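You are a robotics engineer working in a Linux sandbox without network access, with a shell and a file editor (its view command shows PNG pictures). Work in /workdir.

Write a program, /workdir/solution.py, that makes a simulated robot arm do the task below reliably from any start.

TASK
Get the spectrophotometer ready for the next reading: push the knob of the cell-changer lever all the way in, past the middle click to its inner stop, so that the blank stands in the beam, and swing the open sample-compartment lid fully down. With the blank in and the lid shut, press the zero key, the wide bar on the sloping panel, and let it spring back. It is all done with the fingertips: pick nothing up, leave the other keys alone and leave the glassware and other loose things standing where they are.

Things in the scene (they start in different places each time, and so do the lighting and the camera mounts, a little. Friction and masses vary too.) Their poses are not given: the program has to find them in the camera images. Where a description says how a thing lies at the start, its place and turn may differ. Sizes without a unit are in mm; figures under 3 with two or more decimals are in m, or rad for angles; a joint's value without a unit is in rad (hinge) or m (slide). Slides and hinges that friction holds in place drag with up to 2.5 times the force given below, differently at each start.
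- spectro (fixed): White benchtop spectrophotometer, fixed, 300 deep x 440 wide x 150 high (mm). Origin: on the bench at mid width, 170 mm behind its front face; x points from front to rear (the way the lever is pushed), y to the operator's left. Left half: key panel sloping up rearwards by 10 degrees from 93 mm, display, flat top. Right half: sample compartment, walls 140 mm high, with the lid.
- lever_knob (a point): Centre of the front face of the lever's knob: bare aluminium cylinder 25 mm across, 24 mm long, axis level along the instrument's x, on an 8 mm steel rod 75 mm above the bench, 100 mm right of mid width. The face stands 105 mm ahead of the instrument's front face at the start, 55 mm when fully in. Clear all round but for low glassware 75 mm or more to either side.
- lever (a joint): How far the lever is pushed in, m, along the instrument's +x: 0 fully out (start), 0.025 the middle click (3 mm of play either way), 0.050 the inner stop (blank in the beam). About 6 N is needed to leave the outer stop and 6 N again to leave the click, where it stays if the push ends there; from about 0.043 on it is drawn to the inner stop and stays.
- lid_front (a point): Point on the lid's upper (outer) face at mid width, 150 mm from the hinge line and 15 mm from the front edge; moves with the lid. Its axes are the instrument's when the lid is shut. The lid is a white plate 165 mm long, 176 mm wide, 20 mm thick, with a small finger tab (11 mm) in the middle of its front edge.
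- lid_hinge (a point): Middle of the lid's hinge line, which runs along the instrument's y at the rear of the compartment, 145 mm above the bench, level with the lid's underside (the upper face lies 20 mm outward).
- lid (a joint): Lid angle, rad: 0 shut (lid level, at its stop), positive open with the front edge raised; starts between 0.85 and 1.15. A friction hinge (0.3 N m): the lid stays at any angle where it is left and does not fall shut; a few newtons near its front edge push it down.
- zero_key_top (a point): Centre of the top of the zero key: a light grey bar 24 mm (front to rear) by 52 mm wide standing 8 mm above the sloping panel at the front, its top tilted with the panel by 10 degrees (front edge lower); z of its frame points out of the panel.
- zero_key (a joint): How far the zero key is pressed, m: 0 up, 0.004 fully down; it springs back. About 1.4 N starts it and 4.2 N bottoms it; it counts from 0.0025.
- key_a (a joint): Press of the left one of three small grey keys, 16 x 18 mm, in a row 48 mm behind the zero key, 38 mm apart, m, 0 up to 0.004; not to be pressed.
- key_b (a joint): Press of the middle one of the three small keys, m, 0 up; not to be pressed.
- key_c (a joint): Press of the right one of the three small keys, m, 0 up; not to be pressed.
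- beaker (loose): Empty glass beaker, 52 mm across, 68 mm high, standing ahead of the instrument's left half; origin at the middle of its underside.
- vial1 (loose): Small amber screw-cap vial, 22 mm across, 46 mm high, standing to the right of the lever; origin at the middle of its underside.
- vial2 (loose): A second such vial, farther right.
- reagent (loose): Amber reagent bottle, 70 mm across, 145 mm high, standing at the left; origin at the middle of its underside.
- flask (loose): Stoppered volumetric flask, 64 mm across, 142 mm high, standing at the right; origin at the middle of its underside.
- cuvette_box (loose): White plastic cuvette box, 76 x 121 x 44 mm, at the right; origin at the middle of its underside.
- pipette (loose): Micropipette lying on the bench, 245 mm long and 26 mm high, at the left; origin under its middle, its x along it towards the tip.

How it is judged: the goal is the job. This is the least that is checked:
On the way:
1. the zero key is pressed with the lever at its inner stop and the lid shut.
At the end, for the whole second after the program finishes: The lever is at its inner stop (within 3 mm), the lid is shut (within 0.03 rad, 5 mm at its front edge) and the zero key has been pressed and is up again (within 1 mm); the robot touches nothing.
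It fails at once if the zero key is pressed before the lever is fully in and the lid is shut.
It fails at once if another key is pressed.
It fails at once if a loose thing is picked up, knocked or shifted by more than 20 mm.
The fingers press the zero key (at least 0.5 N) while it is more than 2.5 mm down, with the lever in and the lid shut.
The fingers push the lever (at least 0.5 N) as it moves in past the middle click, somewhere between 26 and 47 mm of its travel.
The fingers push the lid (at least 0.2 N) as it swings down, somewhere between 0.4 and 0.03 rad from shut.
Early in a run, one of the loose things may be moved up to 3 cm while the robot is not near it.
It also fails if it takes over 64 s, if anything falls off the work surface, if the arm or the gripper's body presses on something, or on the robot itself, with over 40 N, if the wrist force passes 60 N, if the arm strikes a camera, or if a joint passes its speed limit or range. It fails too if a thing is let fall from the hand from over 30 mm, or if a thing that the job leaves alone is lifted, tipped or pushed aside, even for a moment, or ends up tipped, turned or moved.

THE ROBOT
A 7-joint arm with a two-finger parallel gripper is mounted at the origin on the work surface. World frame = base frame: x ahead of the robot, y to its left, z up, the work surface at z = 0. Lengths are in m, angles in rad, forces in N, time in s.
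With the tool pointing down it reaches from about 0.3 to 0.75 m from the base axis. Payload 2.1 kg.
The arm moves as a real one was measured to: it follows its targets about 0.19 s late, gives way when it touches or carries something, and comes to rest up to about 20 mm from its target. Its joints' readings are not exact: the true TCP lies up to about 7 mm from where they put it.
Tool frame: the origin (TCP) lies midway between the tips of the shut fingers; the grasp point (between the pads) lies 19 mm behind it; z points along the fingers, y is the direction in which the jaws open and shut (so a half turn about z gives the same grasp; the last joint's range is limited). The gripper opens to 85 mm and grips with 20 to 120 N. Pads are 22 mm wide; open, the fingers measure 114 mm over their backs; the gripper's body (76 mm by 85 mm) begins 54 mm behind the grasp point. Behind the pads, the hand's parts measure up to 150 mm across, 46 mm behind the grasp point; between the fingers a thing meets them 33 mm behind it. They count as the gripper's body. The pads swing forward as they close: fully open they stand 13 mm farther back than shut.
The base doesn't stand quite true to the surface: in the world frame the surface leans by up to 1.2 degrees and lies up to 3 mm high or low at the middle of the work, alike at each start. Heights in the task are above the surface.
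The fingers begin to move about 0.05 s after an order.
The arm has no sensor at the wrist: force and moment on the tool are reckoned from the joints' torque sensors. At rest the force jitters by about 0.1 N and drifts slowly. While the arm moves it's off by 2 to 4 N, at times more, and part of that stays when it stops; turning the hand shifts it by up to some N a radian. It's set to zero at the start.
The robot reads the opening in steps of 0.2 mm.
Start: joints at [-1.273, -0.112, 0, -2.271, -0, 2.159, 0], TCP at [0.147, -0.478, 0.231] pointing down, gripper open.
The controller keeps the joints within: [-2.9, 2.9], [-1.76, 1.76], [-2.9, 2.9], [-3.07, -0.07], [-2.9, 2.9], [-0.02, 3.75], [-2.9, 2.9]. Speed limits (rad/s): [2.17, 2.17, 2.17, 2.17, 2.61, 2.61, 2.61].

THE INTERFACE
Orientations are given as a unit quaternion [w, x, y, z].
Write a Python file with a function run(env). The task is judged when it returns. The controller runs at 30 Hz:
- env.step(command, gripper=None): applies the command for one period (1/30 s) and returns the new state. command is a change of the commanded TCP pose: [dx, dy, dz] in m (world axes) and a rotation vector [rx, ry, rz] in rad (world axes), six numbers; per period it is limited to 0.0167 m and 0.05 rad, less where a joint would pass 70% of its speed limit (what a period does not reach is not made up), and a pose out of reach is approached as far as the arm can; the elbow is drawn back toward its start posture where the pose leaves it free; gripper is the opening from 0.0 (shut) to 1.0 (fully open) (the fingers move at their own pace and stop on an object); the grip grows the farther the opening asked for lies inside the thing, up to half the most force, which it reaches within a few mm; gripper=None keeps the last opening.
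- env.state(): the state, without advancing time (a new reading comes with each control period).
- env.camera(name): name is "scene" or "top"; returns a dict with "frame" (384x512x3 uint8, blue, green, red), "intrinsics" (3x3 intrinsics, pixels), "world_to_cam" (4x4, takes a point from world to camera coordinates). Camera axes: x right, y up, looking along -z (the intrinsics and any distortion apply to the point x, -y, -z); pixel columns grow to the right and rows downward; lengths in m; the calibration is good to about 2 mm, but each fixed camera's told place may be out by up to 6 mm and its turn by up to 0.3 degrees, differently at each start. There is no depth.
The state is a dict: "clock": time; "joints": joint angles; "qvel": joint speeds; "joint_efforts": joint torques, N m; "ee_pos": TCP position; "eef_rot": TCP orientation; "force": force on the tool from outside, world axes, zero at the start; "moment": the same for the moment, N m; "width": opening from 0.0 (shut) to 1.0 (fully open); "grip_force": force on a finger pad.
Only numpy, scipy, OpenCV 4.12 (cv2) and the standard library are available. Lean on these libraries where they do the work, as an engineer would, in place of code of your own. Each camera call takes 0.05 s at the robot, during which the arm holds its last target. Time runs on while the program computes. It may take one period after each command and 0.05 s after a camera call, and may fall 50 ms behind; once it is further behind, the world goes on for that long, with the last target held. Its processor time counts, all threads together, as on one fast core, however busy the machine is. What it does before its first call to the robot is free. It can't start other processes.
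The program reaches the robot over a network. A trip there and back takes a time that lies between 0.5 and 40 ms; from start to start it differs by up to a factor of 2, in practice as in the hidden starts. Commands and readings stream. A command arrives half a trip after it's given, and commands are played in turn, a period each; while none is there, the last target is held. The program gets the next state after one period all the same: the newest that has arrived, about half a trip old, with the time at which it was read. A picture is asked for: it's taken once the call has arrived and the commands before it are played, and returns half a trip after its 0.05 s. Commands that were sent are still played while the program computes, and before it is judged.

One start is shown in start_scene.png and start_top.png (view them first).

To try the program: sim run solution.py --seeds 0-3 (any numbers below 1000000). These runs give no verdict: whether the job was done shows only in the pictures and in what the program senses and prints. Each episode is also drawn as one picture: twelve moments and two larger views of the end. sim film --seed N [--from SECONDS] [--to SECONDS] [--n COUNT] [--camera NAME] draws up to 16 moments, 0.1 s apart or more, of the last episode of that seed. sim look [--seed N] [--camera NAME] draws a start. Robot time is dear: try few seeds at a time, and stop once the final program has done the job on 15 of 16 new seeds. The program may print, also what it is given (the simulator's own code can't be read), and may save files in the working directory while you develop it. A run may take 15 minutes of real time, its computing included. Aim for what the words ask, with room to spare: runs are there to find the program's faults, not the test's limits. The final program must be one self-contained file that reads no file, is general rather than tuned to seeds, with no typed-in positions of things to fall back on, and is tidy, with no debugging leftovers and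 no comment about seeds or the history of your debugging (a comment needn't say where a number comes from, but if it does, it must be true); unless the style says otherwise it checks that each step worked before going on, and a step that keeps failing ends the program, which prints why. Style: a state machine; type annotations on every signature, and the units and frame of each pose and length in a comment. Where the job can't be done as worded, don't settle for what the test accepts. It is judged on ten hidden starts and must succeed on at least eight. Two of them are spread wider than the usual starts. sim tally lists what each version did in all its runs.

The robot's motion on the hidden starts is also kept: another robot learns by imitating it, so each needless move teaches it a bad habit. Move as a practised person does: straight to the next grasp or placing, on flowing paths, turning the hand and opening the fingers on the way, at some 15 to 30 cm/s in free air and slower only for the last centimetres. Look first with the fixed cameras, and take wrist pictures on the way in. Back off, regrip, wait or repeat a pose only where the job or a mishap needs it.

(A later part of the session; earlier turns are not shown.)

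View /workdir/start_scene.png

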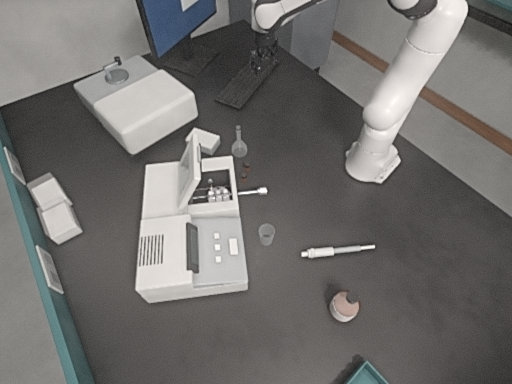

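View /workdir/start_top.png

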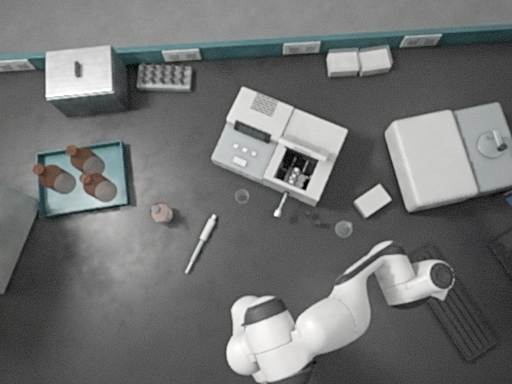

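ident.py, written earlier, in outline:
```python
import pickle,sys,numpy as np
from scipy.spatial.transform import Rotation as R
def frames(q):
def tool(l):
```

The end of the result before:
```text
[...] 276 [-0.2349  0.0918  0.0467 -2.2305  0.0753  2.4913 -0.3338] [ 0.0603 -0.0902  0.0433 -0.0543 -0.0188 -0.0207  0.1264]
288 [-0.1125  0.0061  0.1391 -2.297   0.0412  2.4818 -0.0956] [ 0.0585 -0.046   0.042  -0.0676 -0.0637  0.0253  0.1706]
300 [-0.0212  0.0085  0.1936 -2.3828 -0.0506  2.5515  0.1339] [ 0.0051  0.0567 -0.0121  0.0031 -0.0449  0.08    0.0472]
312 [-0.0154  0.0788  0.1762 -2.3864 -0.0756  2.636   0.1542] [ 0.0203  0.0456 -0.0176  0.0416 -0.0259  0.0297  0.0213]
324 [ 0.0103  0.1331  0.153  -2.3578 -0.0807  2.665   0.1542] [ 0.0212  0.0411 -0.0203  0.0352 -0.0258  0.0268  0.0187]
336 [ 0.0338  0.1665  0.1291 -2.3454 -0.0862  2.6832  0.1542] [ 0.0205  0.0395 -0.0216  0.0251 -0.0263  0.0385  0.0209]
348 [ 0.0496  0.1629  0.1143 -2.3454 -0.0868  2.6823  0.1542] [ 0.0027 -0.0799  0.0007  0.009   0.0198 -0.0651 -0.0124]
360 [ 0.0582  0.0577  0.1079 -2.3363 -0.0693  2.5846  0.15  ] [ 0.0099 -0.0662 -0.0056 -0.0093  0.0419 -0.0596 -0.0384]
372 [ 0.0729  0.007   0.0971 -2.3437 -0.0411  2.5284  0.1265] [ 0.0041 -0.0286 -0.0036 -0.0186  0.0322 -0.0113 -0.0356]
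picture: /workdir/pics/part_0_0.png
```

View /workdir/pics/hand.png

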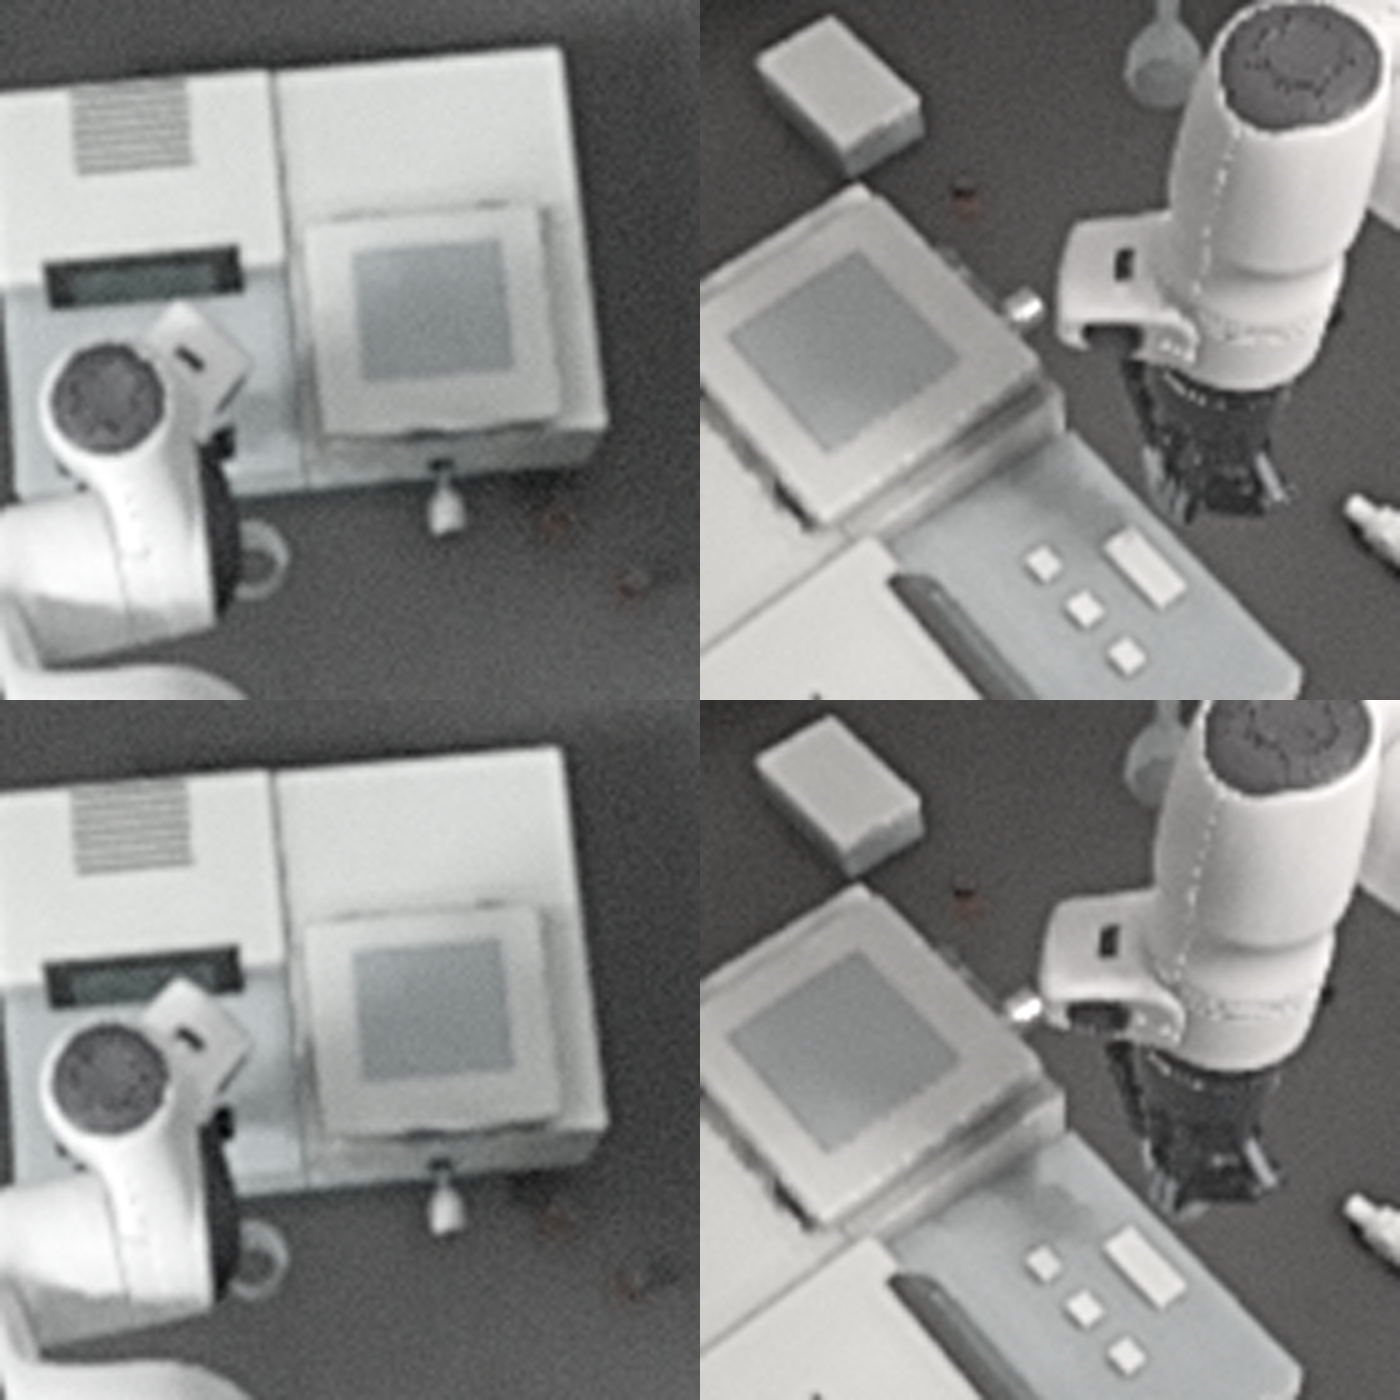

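```bash
cd /workdir; cat > model.py <<'E'
import pickle,numpy as np
from ident import *
MS=[4.97,.647,3.228,3.588,1.226,1.667,.7355+1.0]
COM=np.array([(.0039,.002,-.0476),(-.003,-.0287,.0035),(.0275,.039,-.0665),(-.053,.104,.027),(-.012,.041,-.038),(.06,-.014,-.01),(.004,-.002,.125)])
IN=[.02,.02,.03,.025,.02,.004,.008]
def mass(q):
    F=np.array(frames(q));M=np.eye(7)*.1;z=F[:,:3,2];o=F[:,:3,3]
    for i in range(7):
        c=F[i,:3,:3]@COM[i]+o[i]; Jv=np.zeros((7,3));Jw=np.zeros((7,3));Jv[:i+1]=np.cross(z[:i+1],c-o[:i+1]);Jw[:i+1]=z[:i+1]
        M+=MS[i]*Jv@Jv.T+IN[i]*Jw@Jw.T
    return M
KQ=np.array([40,30,50,25,35,25,10.]);DQ=np.array([4,6,5,5,3,2,1.])
def jflange(q):
    F=np.array(frames(q));p=F[-1,:3,3]+.107*F[-1,:3,2];return np.c_[np.cross(F[:,:3,2],p-F[:,:3,3]),F[:,:3,2]].T
def gains(q,x):
    J=jflange(q);return np.diag(KQ)+J.T@np.diag([x[0]]*3+[x[1]]*3)@J, np.diag(DQ*x[4])+J.T@np.diag([x[2]]*3+[x[3]]*3)@J
def targets(L):
    T,_=fk(Q0); p=T[:3,3].copy(); r=R.from_matrix(T[:3,:3]); q=Q0.copy(); QT=[]
    for i,l in enumerate(L):
        p=p+l['cmd'][:3]; r=R.from_rotvec(l['cmd'][3:])*r
        for _ in range(4):
            T,J=fk(q); e=np.r_[p-T[:3,3],(r*R.from_matrix(T[:3,:3]).inv()).as_rotvec()]; Ji=np.linalg.pinv(J); q=q+Ji@e
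            q+=(np.eye(7)-Ji@J)@(L[min(i+7,len(L)-1)]['joints']-q)*.5
        QT.append(q.copy())
    return np.array(QT)
if __name__=='__main__':
    from scipy.optimize import least_squares
    QT=targets(L);Q=np.array([l['joints'] for l in L]);t=np.array([l['clock'] for l in L]);V=np.array([l['qvel'] for l in L]);A=np.gradient(V,t,axis=0)
    idx=np.r_[5:82,145:212,276:298,310:328,352:372]; MA={i:mass(Q[i])@A[i] for i in idx}; JJ={i:jflange(Q[i]) for i in idx}
    for dl in range(4):
        def f(x):
            r=[]
            for i in idx:
                J=JJ[i];K=np.diag(KQ)+J.T@np.diag([x[0]]*3+[x[1]]*3)@J;D=np.diag(DQ*x[4])+J.T@np.diag([x[2]]*3+[x[3]]*3)@J
                r.append((QT[i-dl]-Q[i]-np.linalg.solve(K,D@V[i]+x[5]*MA[i]+x[6:13]*np.tanh(V[i]/.015)+x[13:20])))
            return np.ravel(r)
        s=least_squares(f,np.r_[400,15,37,2,1,1,np.ones(7),np.zeros(7)],x_scale='jac',loss='soft_l1',f_scale=.005);print(dl,s.x.round(2),s.fun.reshape(-1,7).std(0))
E
python3 model.py
```

```text
0 [1027.73   37.89  222.17    8.99    1.69    3.96    0.78    1.51   -0.19    1.34    1.13    1.      0.44   -0.39   -2.55   -0.39    2.59    0.06    0.76    0.19] [0.0077 0.0129 0.0092 0.0104 0.0078 0.0124 0.0127]
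1 [796.7   31.38 140.45   6.35   1.54   2.65   0.69   1.34  -0.14   1.11   1.     0.89   0.41  -0.19  -2.26  -0.17   2.14   0.03   0.62   0.15] [0.0065 0.0083 0.008  0.0068 0.0067 0.009  0.0094]
2 [573.5   23.71  74.97   3.87   1.39   1.6    0.59   1.15  -0.1    0.86   0.84   0.75   0.4   -0.02  -1.97   0.01   1.75  -0.     0.51   0.09] [0.0057 0.0053 0.0066 0.0045 0.0061 0.0061 0.0069]
3 [416.36  19.19  33.73   2.33   1.22   0.88   0.47   1.01  -0.09   0.68   0.7    0.61   0.38   0.14  -1.78   0.14   1.53  -0.02   0.46   0.05] [0.0051 0.0049 0.0055 0.004  0.0062 0.0049 0.0061]
```

```bash
cd /workdir; cat >> part_vision.py <<'E'


def measure_lever(top: View, pose: Pose) -> float | None:
    """How far the lever is in (m), from where its knob stands out of the bench; None if it doesn't show."""
    def grey(face: Array, x: tuple[float, float], y: tuple[float, float]) -> float:
        patch = np.stack(np.meshgrid(np.linspace(*x, 5), np.linspace(*y, 5), [0.0]), axis=-1)
        return top.sample(top.project(pose.to_world(face + patch))).mean()

    def contrast(travel: float) -> float:
        face, length, width = KNOB_OUT + travel * X, (0.003, 0.020), (-0.008, 0.008)    # m, from the face
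        around = max(grey(face, (-0.016, -0.007), width),
                     grey(face, length, (0.018, 0.026)), grey(face, length, (-0.026, -0.018)))
        return grey(face, length, width) - around

    travel = max(np.arange(-0.005, LEVER_TRAVEL + 0.006, 0.0025), key=contrast)
    return float(travel) if contrast(travel) > 20.0 else None
E
cat > part_motion.py <<'E'


# ---------------------------------------------------------------- motion
PERIOD = 1.0 / 30.0                     # s
MAX_MOVE, MAX_SPIN = 0.016, 0.045       # m and rad in one period
LAG_PERIODS = 7                         # the readings trail the commands by about this many periods
CRUISE_SPEED = 0.27                     # m/s, in free air
ACCELERATION = 0.6                      # m/s^2, along a path and across it
GAIN = 0.8                              # share of the tracking error added to the command
TRIM_RATE = 2.0                         # 1/s, how fast the standing error is taken out
TRIM_LIMIT = np.repeat([0.025, 0.08], 3)    # m and rad
FINGER_GAP = 0.010 / 0.085              # share of full opening: 10 mm apart, the tips cover the knob
PAD_HALF_WIDTH = 0.011                  # m, from the TCP to a pad's side, along the tool's x


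def spline(*controls: Array) -> Array:
    """Dense points (m) on the smooth curve that runs from the first control point to the last."""
    degree = min(3, len(controls) - 1)
    knots = np.r_[np.zeros(degree), np.linspace(0.0, 1.0, len(controls) - degree + 1), np.ones(degree)]
    return BSpline(knots, np.array(controls), degree)(np.linspace(0.0, 1.0, 200))


def pace(path: Array, speed: float | Array, first_speed: float, last_speed: float) -> Array:
    """Points (m) along a dense path, one a period, within the acceleration limit.

    Speeds are in m/s; `speed` is the limit for the whole path or for each of its points.
    """
    steps = np.linalg.norm(np.diff(path, axis=0), axis=1) + 1e-9
    headings = np.diff(path, axis=0) / steps[:, None]
    curvature = np.linalg.norm(np.diff(headings, axis=0), axis=1) / steps[1:] + 1e-9
    squared = np.minimum(speed ** 2, np.r_[first_speed ** 2, ACCELERATION / curvature, last_speed ** 2])
    gained = 2.0 * ACCELERATION * np.r_[0.0, np.cumsum(steps)]
    speeds = np.sqrt(np.min(squared + np.abs(gained[:, None] - gained), axis=1))
    times = np.r_[0.0, np.cumsum(2.0 * steps / (speeds[:-1] + speeds[1:]))]
    ticks = np.linspace(0.0, times[-1], int(np.ceil(times[-1] / PERIOD)) + 1)[1:]
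    return np.column_stack([np.interp(ticks, times, column) for column in path.T])


def shorten(vector: Array, length: float) -> Array:
    """The vector, cut down to at most `length` (in its own unit)."""
    return vector * min(1.0, length / (np.linalg.norm(vector) + 1e-12))


class Arm:
    """Steers the fingertips. Positions (m), turns and forces (N) are all in the instrument frame."""

    def __init__(self, env: Any, frame: Pose) -> None:
        self.env, self.frame = env, frame
        self.trail: list[Array] = []        # the TCP as read, each period
        self.forces: list[Array] = []       # the force on the tool, each period
        self.read(env.state())
        self.target, self.target_turn = self.tip, self.turn     # the pose last commanded
        self.goal, self.goal_turn = self.tip, self.turn         # the pose last asked for
        self.due = deque([(self.goal, self.goal_turn)] * LAG_PERIODS, maxlen=LAG_PERIODS)
        self.trim = np.zeros(6)             # m and rad, makes up for sag and friction

    def read(self, state: dict[str, Any]) -> None:
        """Take in a new state of the robot."""
        self.tip = self.frame.to_local(np.asarray(state["ee_pos"]))
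        self.turn = self.frame.turn.inv() * Rotation.from_quat(state["eef_rot"], scalar_first=True)
        self.trail.append(self.tip)
        self.forces.append(self.frame.turn.inv().apply(state["force"]))

    def step(self, goal: Array, goal_turn: Rotation, pushing: Array = np.zeros(3)) -> None:
        """Head for a TCP pose for one period. No trim builds up along `pushing`, a unit vector."""
        due, due_turn = self.due[0]
        error = np.r_[due - self.tip, (due_turn * self.turn.inv()).as_rotvec()]
        free_error = error - np.r_[pushing * (error[:3] @ pushing), np.zeros(3)]
        self.trim = np.clip(self.trim + TRIM_RATE * PERIOD * free_error, -TRIM_LIMIT, TRIM_LIMIT)
        lead = self.trim + GAIN * error
        move = shorten(goal + lead[:3] - self.target, MAX_MOVE)
        spin = shorten((Rotation.from_rotvec(lead[3:]) * goal_turn * self.target_turn.inv()).as_rotvec(), MAX_SPIN)
        self.goal, self.goal_turn = goal, goal_turn
        self.due.append((goal, goal_turn))
        self.target, self.target_turn = self.target + move, Rotation.from_rotvec(spin) * self.target_turn
        self.read(self.env.step(self.frame.turn.apply([move, spin]).ravel(), gripper=FINGER_GAP))

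    def travel(self, controls: list[Array], turn: Rotation, last_speed: float) -> None:
        """Flow through free air along control points (m), turning the hand to `turn` on the way."""
        points = pace(spline(self.goal, *controls), CRUISE_SPEED, 0.0, last_speed)
        first_turn = self.goal_turn
        swing = (turn * first_turn.inv()).as_rotvec()
        for point, phase in zip(points, np.minimum(1.0, np.linspace(0.0, 1.15, len(points)))):
            self.step(point, Rotation.from_rotvec(swing * phase ** 2 * (3.0 - 2.0 * phase)) * first_turn)

    def push(self, points: Array, force: float, stop: Array, tolerance: float) -> Array:
        """Push along points (m), one a period, until the tips stand still against `force` (N).

        Returns where (m) they stood; raises Mishap unless that is within `tolerance` (m) of `stop`.
        """
        unloaded = np.mean(self.forces[-6:], axis=0)
        held = False
        for point, heading in zip(points, np.gradient(points, axis=0)):
            heading = heading / np.linalg.norm(heading)
            self.step(point, self.goal_turn, heading)
            resistance = (unloaded - np.mean(self.forces[-2:], axis=0)) @ heading
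            still = (self.tip - self.trail[-3]) @ heading < 0.001
            held = resistance > force and (still or resistance > force + 10.0)
            if held or (self.tip - stop) @ (points[-1] - points[-2]) > tolerance * np.linalg.norm(points[-1] - points[-2]):
                break
        self.goal = self.tip            # take the load off
        self.due.extend([(self.goal, self.goal_turn)] * LAG_PERIODS)
        if not held:
            raise Mishap("the fingers met no stop")
        if abs((self.tip - stop) @ heading) > tolerance:
            raise Mishap(f"the fingers stopped {1000 * np.linalg.norm(self.tip - stop):.0f} mm from the stop")
        return self.tip

    def retrace(self, distance: float) -> None:
        """Go back by `distance` (m) the way the tips came."""
        trail = np.array(self.trail[::-1])
        covered = np.r_[0.0, np.cumsum(np.linalg.norm(np.diff(trail, axis=0), axis=1))]
        picks = np.searchsorted(covered, np.arange(0.02, min(distance, covered[-1]), 0.02))
        self.travel(list(trail[picks]), self.goal_turn, 0.0)
        self.settle()

    def settle(self) -> None:
        """Let the arm catch up with the pose last asked for."""
        for _ in range(LAG_PERIODS):
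            self.step(self.goal, self.goal_turn)


# ---------------------------------------------------------------- the job
UPRIGHT = Rotation.from_rotvec(np.pi * X)                       # tool straight down, instrument frame
LEANING = Rotation.from_rotvec(-PANEL_SLOPE * Y) * UPRIGHT      # tool square to the key panel
CLEAR_Z = 0.210                                                 # m, well over the tallest loose thing
LID_PUSH_RADIUS = 0.140                                         # m, from the hinge to the fingertips
# N; each is well over the most that it takes to move the part, so only its stop gives it.
LEVER_FORCE, LID_FORCE, KEY_FORCE = 21.0, 10.0, 7.5
MAX_TRIES = 3


class State(Enum):
    LOOK = auto()
    PUSH_LEVER = auto()
    SHUT_LID = auto()
    CONFIRM = auto()
    PRESS_KEY = auto()
    WITHDRAW = auto()
    DONE = auto()


class Job:
    """The state machine: a method for each state, which returns the next state or raises Mishap.

    Points are in m, in the instrument frame.
    """

    def __init__(self, env: Any) -> None:
        self.env = env
        self.felt = np.zeros(3)     # m, where the arm feels the instrument, less where the cameras see it

    def view(self, name: str) -> View:
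        """A new picture, with the shift found for its camera at the first look."""
        view = View(self.env.camera(name))
        view.shift = self.shifts[name]
        return view

    def look(self) -> State:
        scene, top = View(self.env.camera("scene")), View(self.env.camera("top"))
        self.pose, share = locate_instrument(scene, top)
        if share < 0.55:
            raise Mishap(f"only {share:.0%} of the instrument's edges were found")
        self.shifts = {"scene": scene.shift, "top": top.shift}
        self.lid_angle = measure_lid((scene, top), self.pose)
        self.arm = Arm(self.env, self.pose)
        return State.PUSH_LEVER

    def push_lever(self) -> State:
        """Come down ahead of the knob and push it in with the side of the fingertips."""
        speed = 0.06                                            # m/s
        touch = KNOB_OUT - PAD_HALF_WIDTH * X - 0.009 * Z       # TCP with the tips across the knob's face
        ready, stop = touch - 0.016 * X, touch + LEVER_TRAVEL * X
        overhead = np.r_[ready[:2] - [0.022, 0.0], CLEAR_Z]
        self.arm.travel([overhead + 0.4 * (self.arm.goal - overhead), overhead, ready - 0.022 * X, ready],
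                        UPRIGHT, speed)
        stood = self.arm.push(pace(spline(ready, stop + 0.060 * X), speed, speed, speed), LEVER_FORCE, stop, 0.020)
        self.felt[0] = stood[0] - stop[0]
        return State.SHUT_LID

    def shut_lid(self) -> State:
        """Reach over the lid's raised edge and draw it down along its arc."""
        def on_lid(angle: float) -> Array:
            return (lid_point(angle, LID_PUSH_RADIUS, LID_THICKNESS) + PAD_HALF_WIDTH * LEANING.apply(X)
                    + self.felt)

        speed = 0.07                                            # m/s, onto the lid and onto its stop
        first = self.lid_angle + 0.09                           # rad
        ready, outward = on_lid(first), lid_turn(first).apply(Z)
        edge = lid_point(self.lid_angle, LID_LENGTH + LID_TAB, LID_THICKNESS / 2) + self.felt
        self.arm.travel([self.arm.goal - 0.025 * X + 0.015 * Z, edge - 0.090 * X + 0.045 * Z,
                         np.r_[(ready + 0.012 * outward)[:2], edge[2] + 0.035], ready + 0.012 * outward, ready],
                        LEANING, speed)
        angles = np.linspace(first, -0.35, 200)
        speeds = np.interp(angles, [0.0, 0.25, first - 0.30, first - 0.12], [0.05, 0.15, 0.15, speed])
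        arc = pace(np.array([on_lid(angle) for angle in angles]), speeds, speed, speed)
        stood = self.arm.push(arc, LID_FORCE, on_lid(0.0), 0.015)
        self.felt[2] += stood[2] - on_lid(0.0)[2]
        return State.CONFIRM

    def confirm(self) -> State:
        """Cross to the zero key and, with the hand out of the way, see that lever and lid are home."""
        ready = ZERO_KEY + self.felt + 0.018 * KEY_NORMAL
        self.arm.travel([self.arm.goal + 0.035 * Z, ready + 0.085 * KEY_NORMAL, ready], LEANING, 0.04)
        top = self.view("top")
        lever = measure_lever(top, self.pose)
        print("seen", lever, measure_lid((top,), self.pose), self.felt)
        return State.PRESS_KEY

    def press_key(self) -> State:
        speed = 0.04
        stop = ZERO_KEY + self.felt - KEY_TRAVEL * KEY_NORMAL
        stood = self.arm.push(pace(spline(self.arm.goal, stop - 0.040 * KEY_NORMAL), speed, speed, speed), KEY_FORCE, stop, 0.008)
        print("key", stood - stop)
        return State.WITHDRAW

    def withdraw(self) -> State:
        self.arm.travel([self.arm.goal + 0.050 * KEY_NORMAL], LEANING, 0.0)
        self.arm.settle()
        return State.DONE


class Mishap(Exception):
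    pass


def run(env: Any) -> None:
    job, state = Job(env), State.LOOK
    while state is not State.DONE:
        state = getattr(job, state.name.lower())()
E
cat > fake.py <<'E'
"""Offline stand-in for the robot: fitted arm model + crude contacts; pictures from a recorded start."""
import pickle,sys,importlib,numpy as np
from model import *
XP=[416,19,34,2.3,1.22]; FR=np.array([.47,1.0,.3,.68,.7,.61,.38]); BI=np.array([0,-1.6,0,1.4,0,.4,0])
class Fake:
    def __init__(s,S,seed,delay=3,err=(0,0,0),lev=15.,lidf=.6,fr=1.,pose=None,lid=None):
        s.d=pickle.load(open(f'data/s{seed}.pkl','rb')); s.S=S
        vs=[S.View(s.d[n][0]) for n in('scene','top')]; s.pose=pose or S.locate_instrument(*vs)[0]; s.lid=lid or S.measure_lid(vs,s.pose)
        s.q=s.d['state']['joints'].copy(); s.v=np.zeros(7); s.qt=Q0.copy(); s.buf=[Q0.copy()]*delay; s.t=0; s.err=np.array(err); s.lever=0; s.key=0; s.lev=lev; s.lidf=lidf; s.fr=fr
        s.F=np.zeros(3); s.log=[]; s.rng=np.random.default_rng(seed); s.behind=False; s.lim=0; s.keyok=None
    def state(s):
        T,_=fk(s.q); return dict(clock=s.t,joints=s.q.copy(),qvel=s.v.copy(),ee_pos=T[:3,3].copy(),eef_rot=R.from_matrix(T[:3,:3]).as_quat(scalar_first=True),force=s.F+s.rng.normal(0,.6,3))
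    def camera(s,n):
        for _ in range(2): s.tick()
        return s.d[n][0]
    def contact(s,p):
        S=s.S; x=s.pose.to_local(p)-s.err; F=np.zeros(3); k=2e4
        if abs(x[1]+.1)<.025 and x[2]<.087:
            pen=x[0]+.011+.275-s.lever
            if 0<pen<.02:
                need=s.lev if s.lever<.003 or .025<s.lever<.028 else 3
                if k*pen>need and s.lever<.05: s.lever=min(.05,s.lever+pen-need/k); pen=x[0]+.286-s.lever
                if s.lever>.043: s.lever=.05
                F[0]=-k*max(pen,0)
        if abs(x[1]+.1)<.088:
            c=x-[.0108,0,.0019]-S.HINGE; n=np.array([np.sin(s.lid),0,np.cos(s.lid)]); r=c@[-np.cos(s.lid),0,np.sin(s.lid)]; pen=.02-c@n
            if 0<pen<.01 and .02<r<.165:
                need=s.lidf/r
                if k*pen>need and s.lid>0: dd=min(s.lid,(pen-need/k)/r); s.lid-=dd; pen-=dd*r
                F+=k*pen*n; s.rmin=min(getattr(s,'rmin',1),r); s.rmax=max(getattr(s,'rmax',0),r)
        c=x-S.ZERO_KEY
        if abs(c[1])<.035 and abs(c[0])<.022:
            pen=-c@S.KEY_NORMAL
            if pen>0:
                F+=S.KEY_NORMAL*(1.4+700*pen+k*max(0,pen-.004))
                if pen>.0025 and s.keyok is None: s.keyok=(s.lever>=.047 and s.lid<.03,c[:2].round(4))
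        return s.pose.turn.apply(F)
    def tick(s):
        s.buf.append(s.qt.copy()); qt=s.buf.pop(0); K,D=gains(s.q,XP); M=.9*mass(s.q); h=1/30/16; T,J=fk(s.q); q0=s.q.copy(); Fs=0
        for _ in range(16):
            F=s.contact(T[:3,3]+J[:3]@(s.q-q0)); Fs=Fs+F/16
            C=D+np.diag(s.fr*FR/np.maximum(abs(s.v),.004))+(J[:3].T@np.outer(F,F)@J[:3]/(F@F)*40 if F.any() else 0)
            s.v=np.linalg.solve(M+h*C,M@s.v+h*(K@(qt-s.q)-BI+J[:3].T@F)); s.q=s.q+h*s.v
        s.F=Fs; s.t+=1/30
    def step(s,c,gripper=None):
        T,_=fk(s.qt); p=T[:3,3]+c[:3]; r=R.from_rotvec(c[3:])*R.from_matrix(T[:3,:3]); q=s.qt.copy()
        for i in range(3):
            T,J=fk(q); Ji=np.linalg.pinv(J); q=q+Ji@np.r_[p-T[:3,3],(r*R.from_matrix(T[:3,:3]).inv()).as_rotvec()]
            if i==0: q+=(np.eye(7)-Ji@J)@(Q0-q)*.02
        s.lim=max(s.lim,np.max(abs(q-s.qt)*30/[2.17,2.17,2.17,2.17,2.61,2.61,2.61])); s.qt=q; s.tick(); st=s.state()
        f=sys._getframe(1); a=f.f_locals['self']; names=[]
        while f: names.append(f.f_code.co_name); f=f.f_back
        s.log.append(dict(st,cmd=np.array(c),qt=q,label='/'.join(names[1:3]),goal=a.goal.copy(),target=a.target.copy(),trim=a.trim[:3].copy(),gturn=a.goal_turn.as_quat(),lid=s.lid,lever=s.lever)); return st
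def summary(e):
    L=e.log; tip=np.array([e.pose.to_local(l['ee_pos']) for l in L]); g=np.array([l['goal'] for l in L]); out={}
    dist=np.array([np.linalg.norm((np.linspace(g[max(0,i-14):i+1][:-1],g[max(0,i-14):i+1][1:],6).reshape(-1,3) if i else g[:1])-tip[i],axis=1).min() for i in range(len(L))])
    # clearance of the hand from the lid's raised edge before the push
    cl=1
    for l,x in zip(L,tip-e.err):
        if l['label'] in('travel/shut_lid','push/push_lever') and x[2]>0:
            rot=e.pose.turn.inv()*R.from_quat(l['eef_rot'],scalar_first=True)
            for al,ab in((.176,0.0),(.176,.01),(.165,.02)):
                c=rot.inv().apply(e.S.lid_point(l['lid'],al,ab)-x); 
                for z0,z1,w in((0,.04,.011),(.04,.073,.02),(.073,.17,.044),(.17,.26,.09),(.26,.4,.05)):
                    cl=min(cl,np.hypot(max(abs(c[0])-w,0),max(z0+c[2],-c[2]-z1,0))) if l['label'][0]=='p' or c[0]>0 or -c[2]<0.005 else cl
    sp=np.linalg.norm(np.diff(tip,axis=0),axis=1)*30
    side=[x[2] for l,x in zip(L,tip) if l['label']=='travel/push_lever' and abs(x[1]+.1)>.04]
    return f"t={e.t:.1f} lever={e.lever:.3f} lid={e.lid:.3f} r={e.rmin:.3f}-{e.rmax:.3f} key={e.keyok} off-path={dist.max()*1e3:.0f} lidclear={cl*1e3:.0f} zside={min(side):.3f} q4={min(l['joints'][3] for l in L):.2f}/{min(l['qt'][3] for l in L):.2f}..{max(l['qt'][3] for l in L):.2f} q7={max(abs(l['joints'][6]) for l in L):.2f} lim={e.lim:.2f} vmax={sp.max():.2f} F={max(np.linalg.norm(l['force']) for l in L):.0f}"
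if __name__=='__main__':
    S=importlib.import_module(sys.argv[1])
    for seed in map(int,sys.argv[2:]):
        e=Fake(S,seed); S.run(e); print(seed,summary(e))
        pickle.dump(dict(log=e.log,origin=e.pose.origin,turn=e.pose.turn.as_quat()),open(f'data/rf{seed}.pkl','wb'))
E
cat > plot.py <<'E'
import pickle,sys,numpy as np,cv2
from scipy.spatial.transform import Rotation as R
rows=[]
for name in sys.argv[1:]:
    d=pickle.load(open(f'data/r{name}.pkl','rb')); T=R.from_quat(d['turn']); L=d['log']
    tip=T.inv().apply([l['ee_pos']-d['origin'] for l in L]); g=np.array([l['goal'] for l in L]); F=T.inv().apply([l['force'] for l in L]); t=np.array([l['clock'] for l in L])
    im=np.full((480,1900,3),255,np.uint8)
    def pl(P,c,dots=False):
        P=np.round(P*16).astype(np.int32); cv2.polylines(im,[P],False,c,1,cv2.LINE_AA,4)
        if dots:
            for p in P[::3]: cv2.circle(im,tuple(p),28,c,-1,cv2.LINE_AA,4)
    xz=lambda P:np.c_[(P[:,0]+.42)*1200,470-P[:,2]*1200]; yz=lambda P:np.c_[580+(.15-P[:,1])*1200,470-P[:,2]*1200]
    for f in(xz,yz): pl(f(g),(0,160,0)); pl(f(tip),(0,0,220),True)
    pl(xz(np.array([(-.17,0,0),(-.17,0,.165),(0,0,.165)])),(0,0,0)); pl(xz(np.array([(-.25,0,.0625),(-.275,0,.0625),(-.275,0,.0875),(-.25,0,.0875)])),(0,0,0))
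    pl(yz(np.array([(0,-.19,.165),(0,-.012,.165),(0,-.012,.14),(0,0,.14),(0,0,.1),(0,.15,.1)])),(0,0,0))
    sp=np.linalg.norm(np.diff(tip,axis=0),axis=1)/np.diff(t); tx=1200+t*55
    pl(np.c_[tx[1:],200-sp*500],(0,0,0))
    for v in(0,.15,.3): pl(np.array([(1200,200-v*500),(1900,200-v*500)]),(190,190,190))
    for v in range(-30,21,10): pl(np.array([(1200,310-v*5),(1900,310-v*5)]),(190,190,190) if v else (90,90,90))
    for k,c in enumerate(((0,0,220),(0,160,0),(220,0,0))): pl(np.c_[tx,310-F[:,k]*5],c)
    for k in range(13): cv2.putText(im,str(k),(1196+55*k,215),0,.4,(0,0,0))
    cv2.putText(im,name,(10,20),0,.7,(0,0,0)); rows.append(im)
cv2.imwrite('pics/plot.png',np.vstack(rows))
E
export OMP_NUM_THREADS=1 OPENBLAS_NUM_THREADS=1; cat part_vision.py part_motion.py > t2.py; python3 fake.py t2 0 3 10; python3 plot.py 0 f0 f3 f10
```

View /workdir/pics/plot.png

```text
seen 0.0024999999999999996 1.05 [ 0.0012  0.     -0.0004]
key [ 0.0026 -0.005   0.0008]
0 t=11.8 lever=0.050 lid=0.000 r=0.134-0.144 key=(np.True_, array([-0.0005, -0.001 ])) off-path=19 lidclear=26 zside=0.189 q4=-2.70/-2.68..-1.50 q7=0.51 lim=0.82 vmax=0.49 F=26
seen 0.0024999999999999996 0.84 [ 0.0012  0.     -0.0005]
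key [ 0.003  -0.0037  0.001 ]
3 t=11.1 lever=0.050 lid=0.000 r=0.134-0.144 key=(np.True_, array([-0.0004,  0.0001])) off-path=18 lidclear=17 zside=0.196 q4=-2.76/-2.74..-1.84 q7=0.72 lim=1.09 vmax=0.39 F=27
seen 0.0024999999999999996 0.96 [ 0.0011  0.     -0.0004]
key [ 0.0029 -0.0015  0.0009]
10 t=11.7 lever=0.050 lid=0.000 r=0.134-0.145 key=(np.True_, array([ 0.0016, -0.0013])) off-path=17 lidclear=26 zside=0.181 q4=-2.74/-2.72..-1.56 q7=0.68 lim=0.86 vmax=0.49 F=27
```

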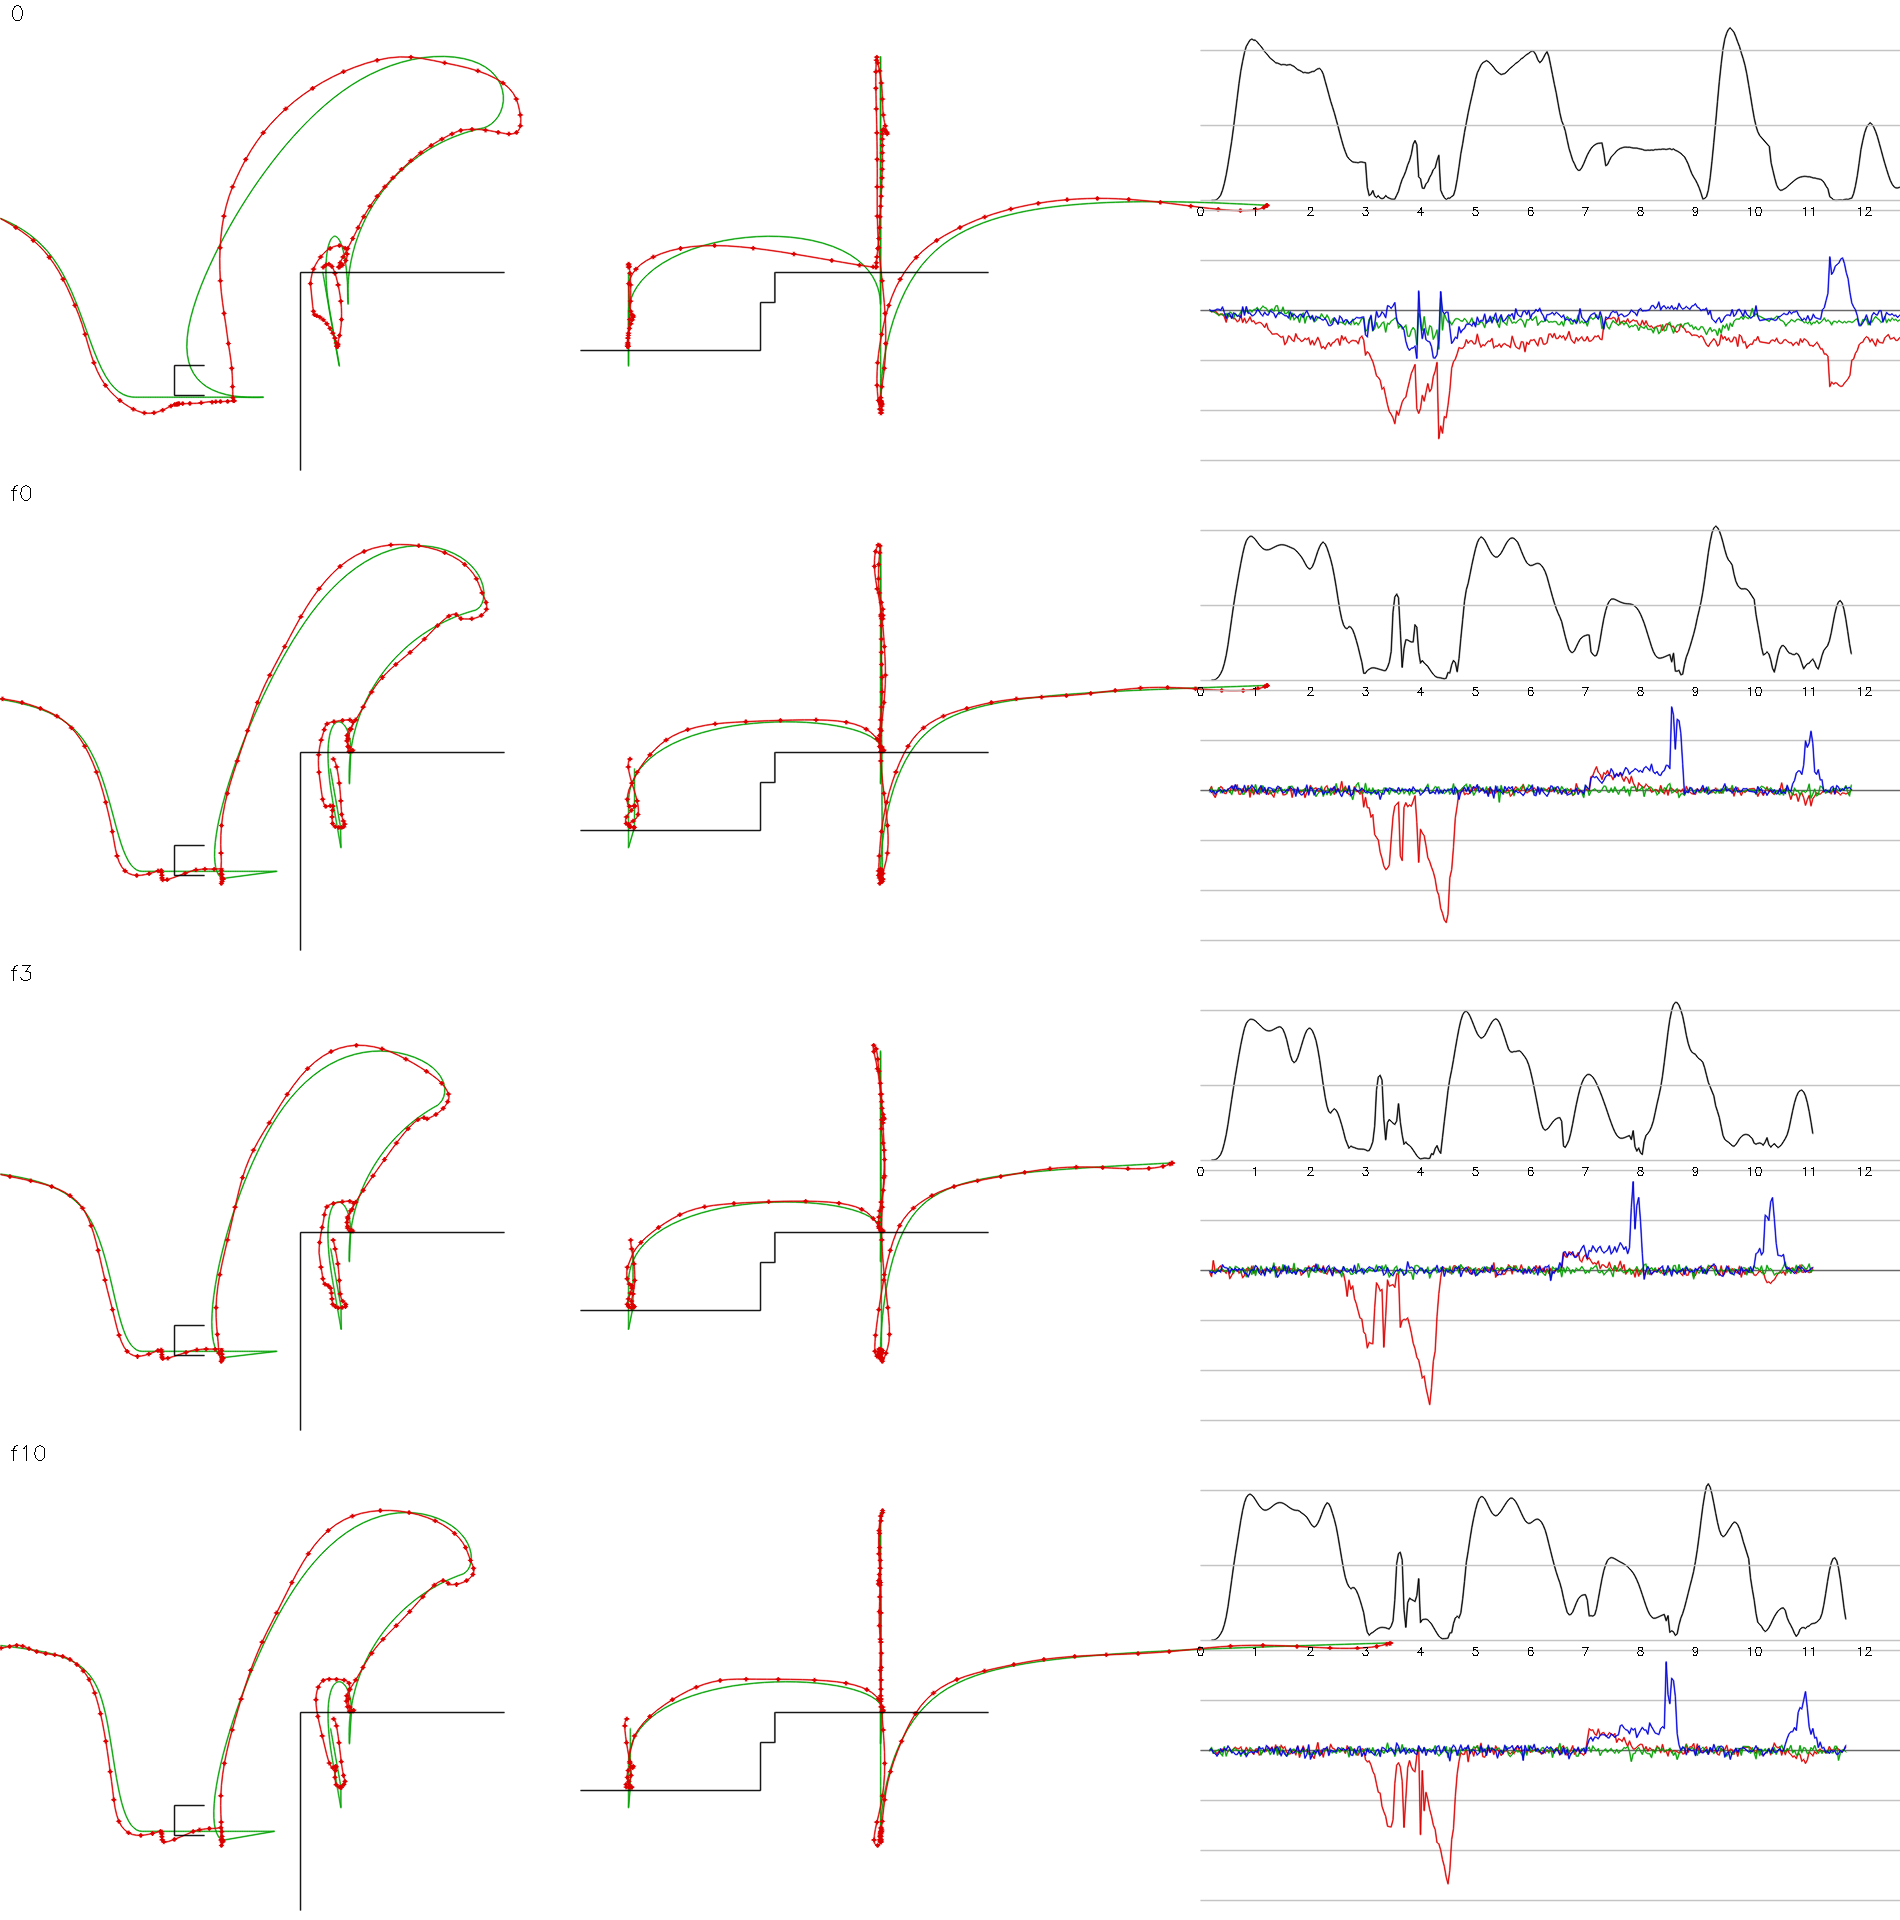

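```bash
cd /workdir; export OMP_NUM_THREADS=1 OPENBLAS_NUM_THREADS=1
python3 - <<'E'
t=open('fake.py').read()
t=t.replace("s.lim=max(s.lim,np.max(abs(q-s.qt)*30/[2.17,2.17,2.17,2.17,2.61,2.61,2.61])); s.qt=q;","li=np.max(abs(q-s.qt)*30/[2.17,2.17,2.17,2.17,2.61,2.61,2.61]); s.lim=max(s.lim,li); k=min(1,.7/(li+1e-9)); s.lost=getattr(s,'lost',0)+(1-k)*np.linalg.norm(c[:3]); q=s.qt+k*(q-s.qt); s.qt=q;")
t=t.replace("off-path={dist.max()*1e3:.0f}","off={dist.max()*1e3:.0f}/{np.sqrt(np.mean(dist**2))*1e3:.1f} jerk={np.sqrt(np.mean(np.diff(tip,3,axis=0)**2))*27000:.1f} lost={e.lost*1e3:.0f}")
open('fake.py','w').write(t)
t=open('part_motion.py').read()
t=t.replace("self.arm.goal - 0.025 * X + 0.015 * Z, edge - 0.090 * X + 0.045 * Z","self.arm.goal - 0.040 * X + 0.015 * Z, edge - 0.095 * X + 0.045 * Z")
open('part_motion.py','w').write(t)
E
cat part_vision.py part_motion.py > t2.py
cat > sweep.py <<'E'
from fake import *
import t2 as S, io, contextlib
from multiprocessing import Pool
def go(a):
    S.GAIN,S.TRIM_RATE,S.LAG_PERIODS,S.MAX_MOVE,S.CRUISE_SPEED,S.ACCELERATION,seed=a
    e=Fake(S,seed)
    with contextlib.redirect_stdout(io.StringIO()): S.run(e)
    s=summary(e); return a,s[:7]+s[s.index('off='):]
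A=[(g,k,l,.011,.25,.5,s) for g in(.5,.9) for k in(1.,2.5) for l in(7,8,9) for s in(0,3)]
with Pool(4) as p:
    for r in p.map(go,A): print(*r)
E
python3 sweep.py
```

```text
(0.5, 1.0, 7, 0.011, 0.25, 0.5, 0) t=12.5 off=25/6.1 jerk=21.5 lost=0 lidclear=24 zside=0.190 q4=-2.71/-2.69..-1.52 q7=0.51 lim=0.57 vmax=0.41 F=25
(0.5, 1.0, 7, 0.011, 0.25, 0.5, 3) t=11.8 off=26/6.2 jerk=18.2 lost=4 lidclear=15 zside=0.195 q4=-2.76/-2.74..-1.87 q7=0.72 lim=0.86 vmax=0.33 F=29
(0.5, 1.0, 8, 0.011, 0.25, 0.5, 0) t=12.6 off=26/6.5 jerk=21.0 lost=0 lidclear=20 zside=0.187 q4=-2.71/-2.69..-1.54 q7=0.50 lim=0.56 vmax=0.40 F=31
(0.5, 1.0, 8, 0.011, 0.25, 0.5, 3) t=11.9 off=28/6.5 jerk=19.8 lost=3 lidclear=15 zside=0.193 q4=-2.76/-2.74..-1.88 q7=0.71 lim=0.83 vmax=0.32 F=26
(0.5, 1.0, 9, 0.011, 0.25, 0.5, 0) t=12.7 off=30/7.6 jerk=20.4 lost=0 lidclear=16 zside=0.184 q4=-2.71/-2.69..-1.56 q7=0.50 lim=0.56 vmax=0.39 F=27
(0.5, 1.0, 9, 0.011, 0.25, 0.5, 3) t=11.9 off=30/7.3 jerk=20.3 lost=3 lidclear=16 zside=0.190 q4=-2.75/-2.74..-1.90 q7=0.70 lim=0.84 vmax=0.31 F=27
(0.5, 2.5, 7, 0.011, 0.25, 0.5, 0) t=12.5 off=21/5.6 jerk=24.1 lost=0 lidclear=25 zside=0.190 q4=-2.70/-2.68..-1.49 q7=0.51 lim=0.58 vmax=0.45 F=28
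(0.5, 2.5, 7, 0.011, 0.25, 0.5, 3) t=11.7 off=20/5.6 jerk=21.5 lost=0 lidclear=19 zside=0.196 q4=-2.76/-2.74..-1.84 q7=0.72 lim=0.73 vmax=0.35 F=26
(0.5, 2.5, 8, 0.011, 0.25, 0.5, 0) t=12.6 off=22/5.7 jerk=21.3 lost=0 lidclear=21 zside=0.188 q4=-2.70/-2.68..-1.51 q7=0.51 lim=0.57 vmax=0.43 F=25
(0.5, 2.5, 8, 0.011, 0.25, 0.5, 3) t=11.9 off=24/5.8 jerk=18.7 lost=0 lidclear=19 zside=0.194 q4=-2.76/-2.74..-1.85 q7=0.71 lim=0.72 vmax=0.34 F=25
(0.5, 2.5, 9, 0.011, 0.25, 0.5, 0) t=12.8 off=26/6.7 jerk=22.7 lost=0 lidclear=17 zside=0.185 q4=-2.70/-2.68..-1.53 q7=0.50 lim=0.58 vmax=0.41 F=28
(0.5, 2.5, 9, 0.011, 0.25, 0.5, 3) t=12.0 off=28/6.8 jerk=20.5 lost=1 lidclear=16 zside=0.188 q4=-2.75/-2.74..-1.87 q7=0.70 lim=0.73 vmax=0.32 F=26
(0.9, 1.0, 7, 0.011, 0.25, 0.5, 0) t=12.4 off=19/4.7 jerk=20.6 lost=0 lidclear=25 zside=0.190 q4=-2.70/-2.68..-1.52 q7=0.51 lim=0.59 vmax=0.40 F=27
(0.9, 1.0, 7, 0.011, 0.25, 0.5, 3) t=11.6 off=18/4.6 jerk=16.9 lost=4 lidclear=16 zside=0.195 q4=-2.75/-2.73..-1.86 q7=0.72 lim=0.87 vmax=0.32 F=27
(0.9, 1.0, 8, 0.011, 0.25, 0.5, 0) t=12.4 off=21/4.9 jerk=21.4 lost=0 lidclear=22 zside=0.187 q4=-2.70/-2.68..-1.54 q7=0.50 lim=0.59 vmax=0.42 F=26
(0.9, 1.0, 8, 0.011, 0.25, 0.5, 3) t=11.6 off=20/4.7 jerk=17.8 lost=3 lidclear=16 zside=0.193 q4=-2.75/-2.73..-1.88 q7=0.71 lim=0.84 vmax=0.33 F=27
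(0.9, 1.0, 9, 0.011, 0.25, 0.5, 0) t=12.5 off=22/5.5 jerk=21.3 lost=0 lidclear=19 zside=0.185 q4=-2.70/-2.68..-1.55 q7=0.50 lim=0.59 vmax=0.43 F=27
(0.9, 1.0, 9, 0.011, 0.25, 0.5, 3) t=11.7 off=22/5.2 jerk=18.7 lost=3 lidclear=16 zside=0.191 q4=-2.74/-2.73..-1.89 q7=0.70 lim=0.82 vmax=0.33 F=26
(0.9, 2.5, 7, 0.011, 0.25, 0.5, 0) t=12.3 off=17/4.9 jerk=21.5 lost=0 lidclear=26 zside=0.190 q4=-2.70/-2.67..-1.50 q7=0.51 lim=0.60 vmax=0.42 F=27
(0.9, 2.5, 7, 0.011, 0.25, 0.5, 3) t=11.6 off=16/4.6 jerk=18.2 lost=2 lidclear=18 zside=0.196 q4=-2.75/-2.73..-1.84 q7=0.72 lim=0.79 vmax=0.33 F=27
(0.9, 2.5, 8, 0.011, 0.25, 0.5, 0) t=12.4 off=19/4.8 jerk=21.2 lost=0 lidclear=23 zside=0.188 q4=-2.70/-2.68..-1.51 q7=0.51 lim=0.60 vmax=0.44 F=27
(0.9, 2.5, 8, 0.011, 0.25, 0.5, 3) t=11.7 off=18/4.5 jerk=17.4 lost=1 lidclear=18 zside=0.194 q4=-2.75/-2.73..-1.86 q7=0.71 lim=0.74 vmax=0.34 F=26
(0.9, 2.5, 9, 0.011, 0.25, 0.5, 0) t=12.5 off=20/5.3 jerk=23.0 lost=0 lidclear=19 zside=0.182 q4=-2.70/-2.68..-1.53 q7=0.50 lim=0.60 vmax=0.45 F=26
(0.9, 2.5, 9, 0.011, 0.25, 0.5, 3) t=11.7 off=20/5.1 jerk=18.6 lost=1 lidclear=18 zside=0.192 q4=-2.74/-2.73..-1.88 q7=0.70 lim=0.76 vmax=0.34 F=26
```

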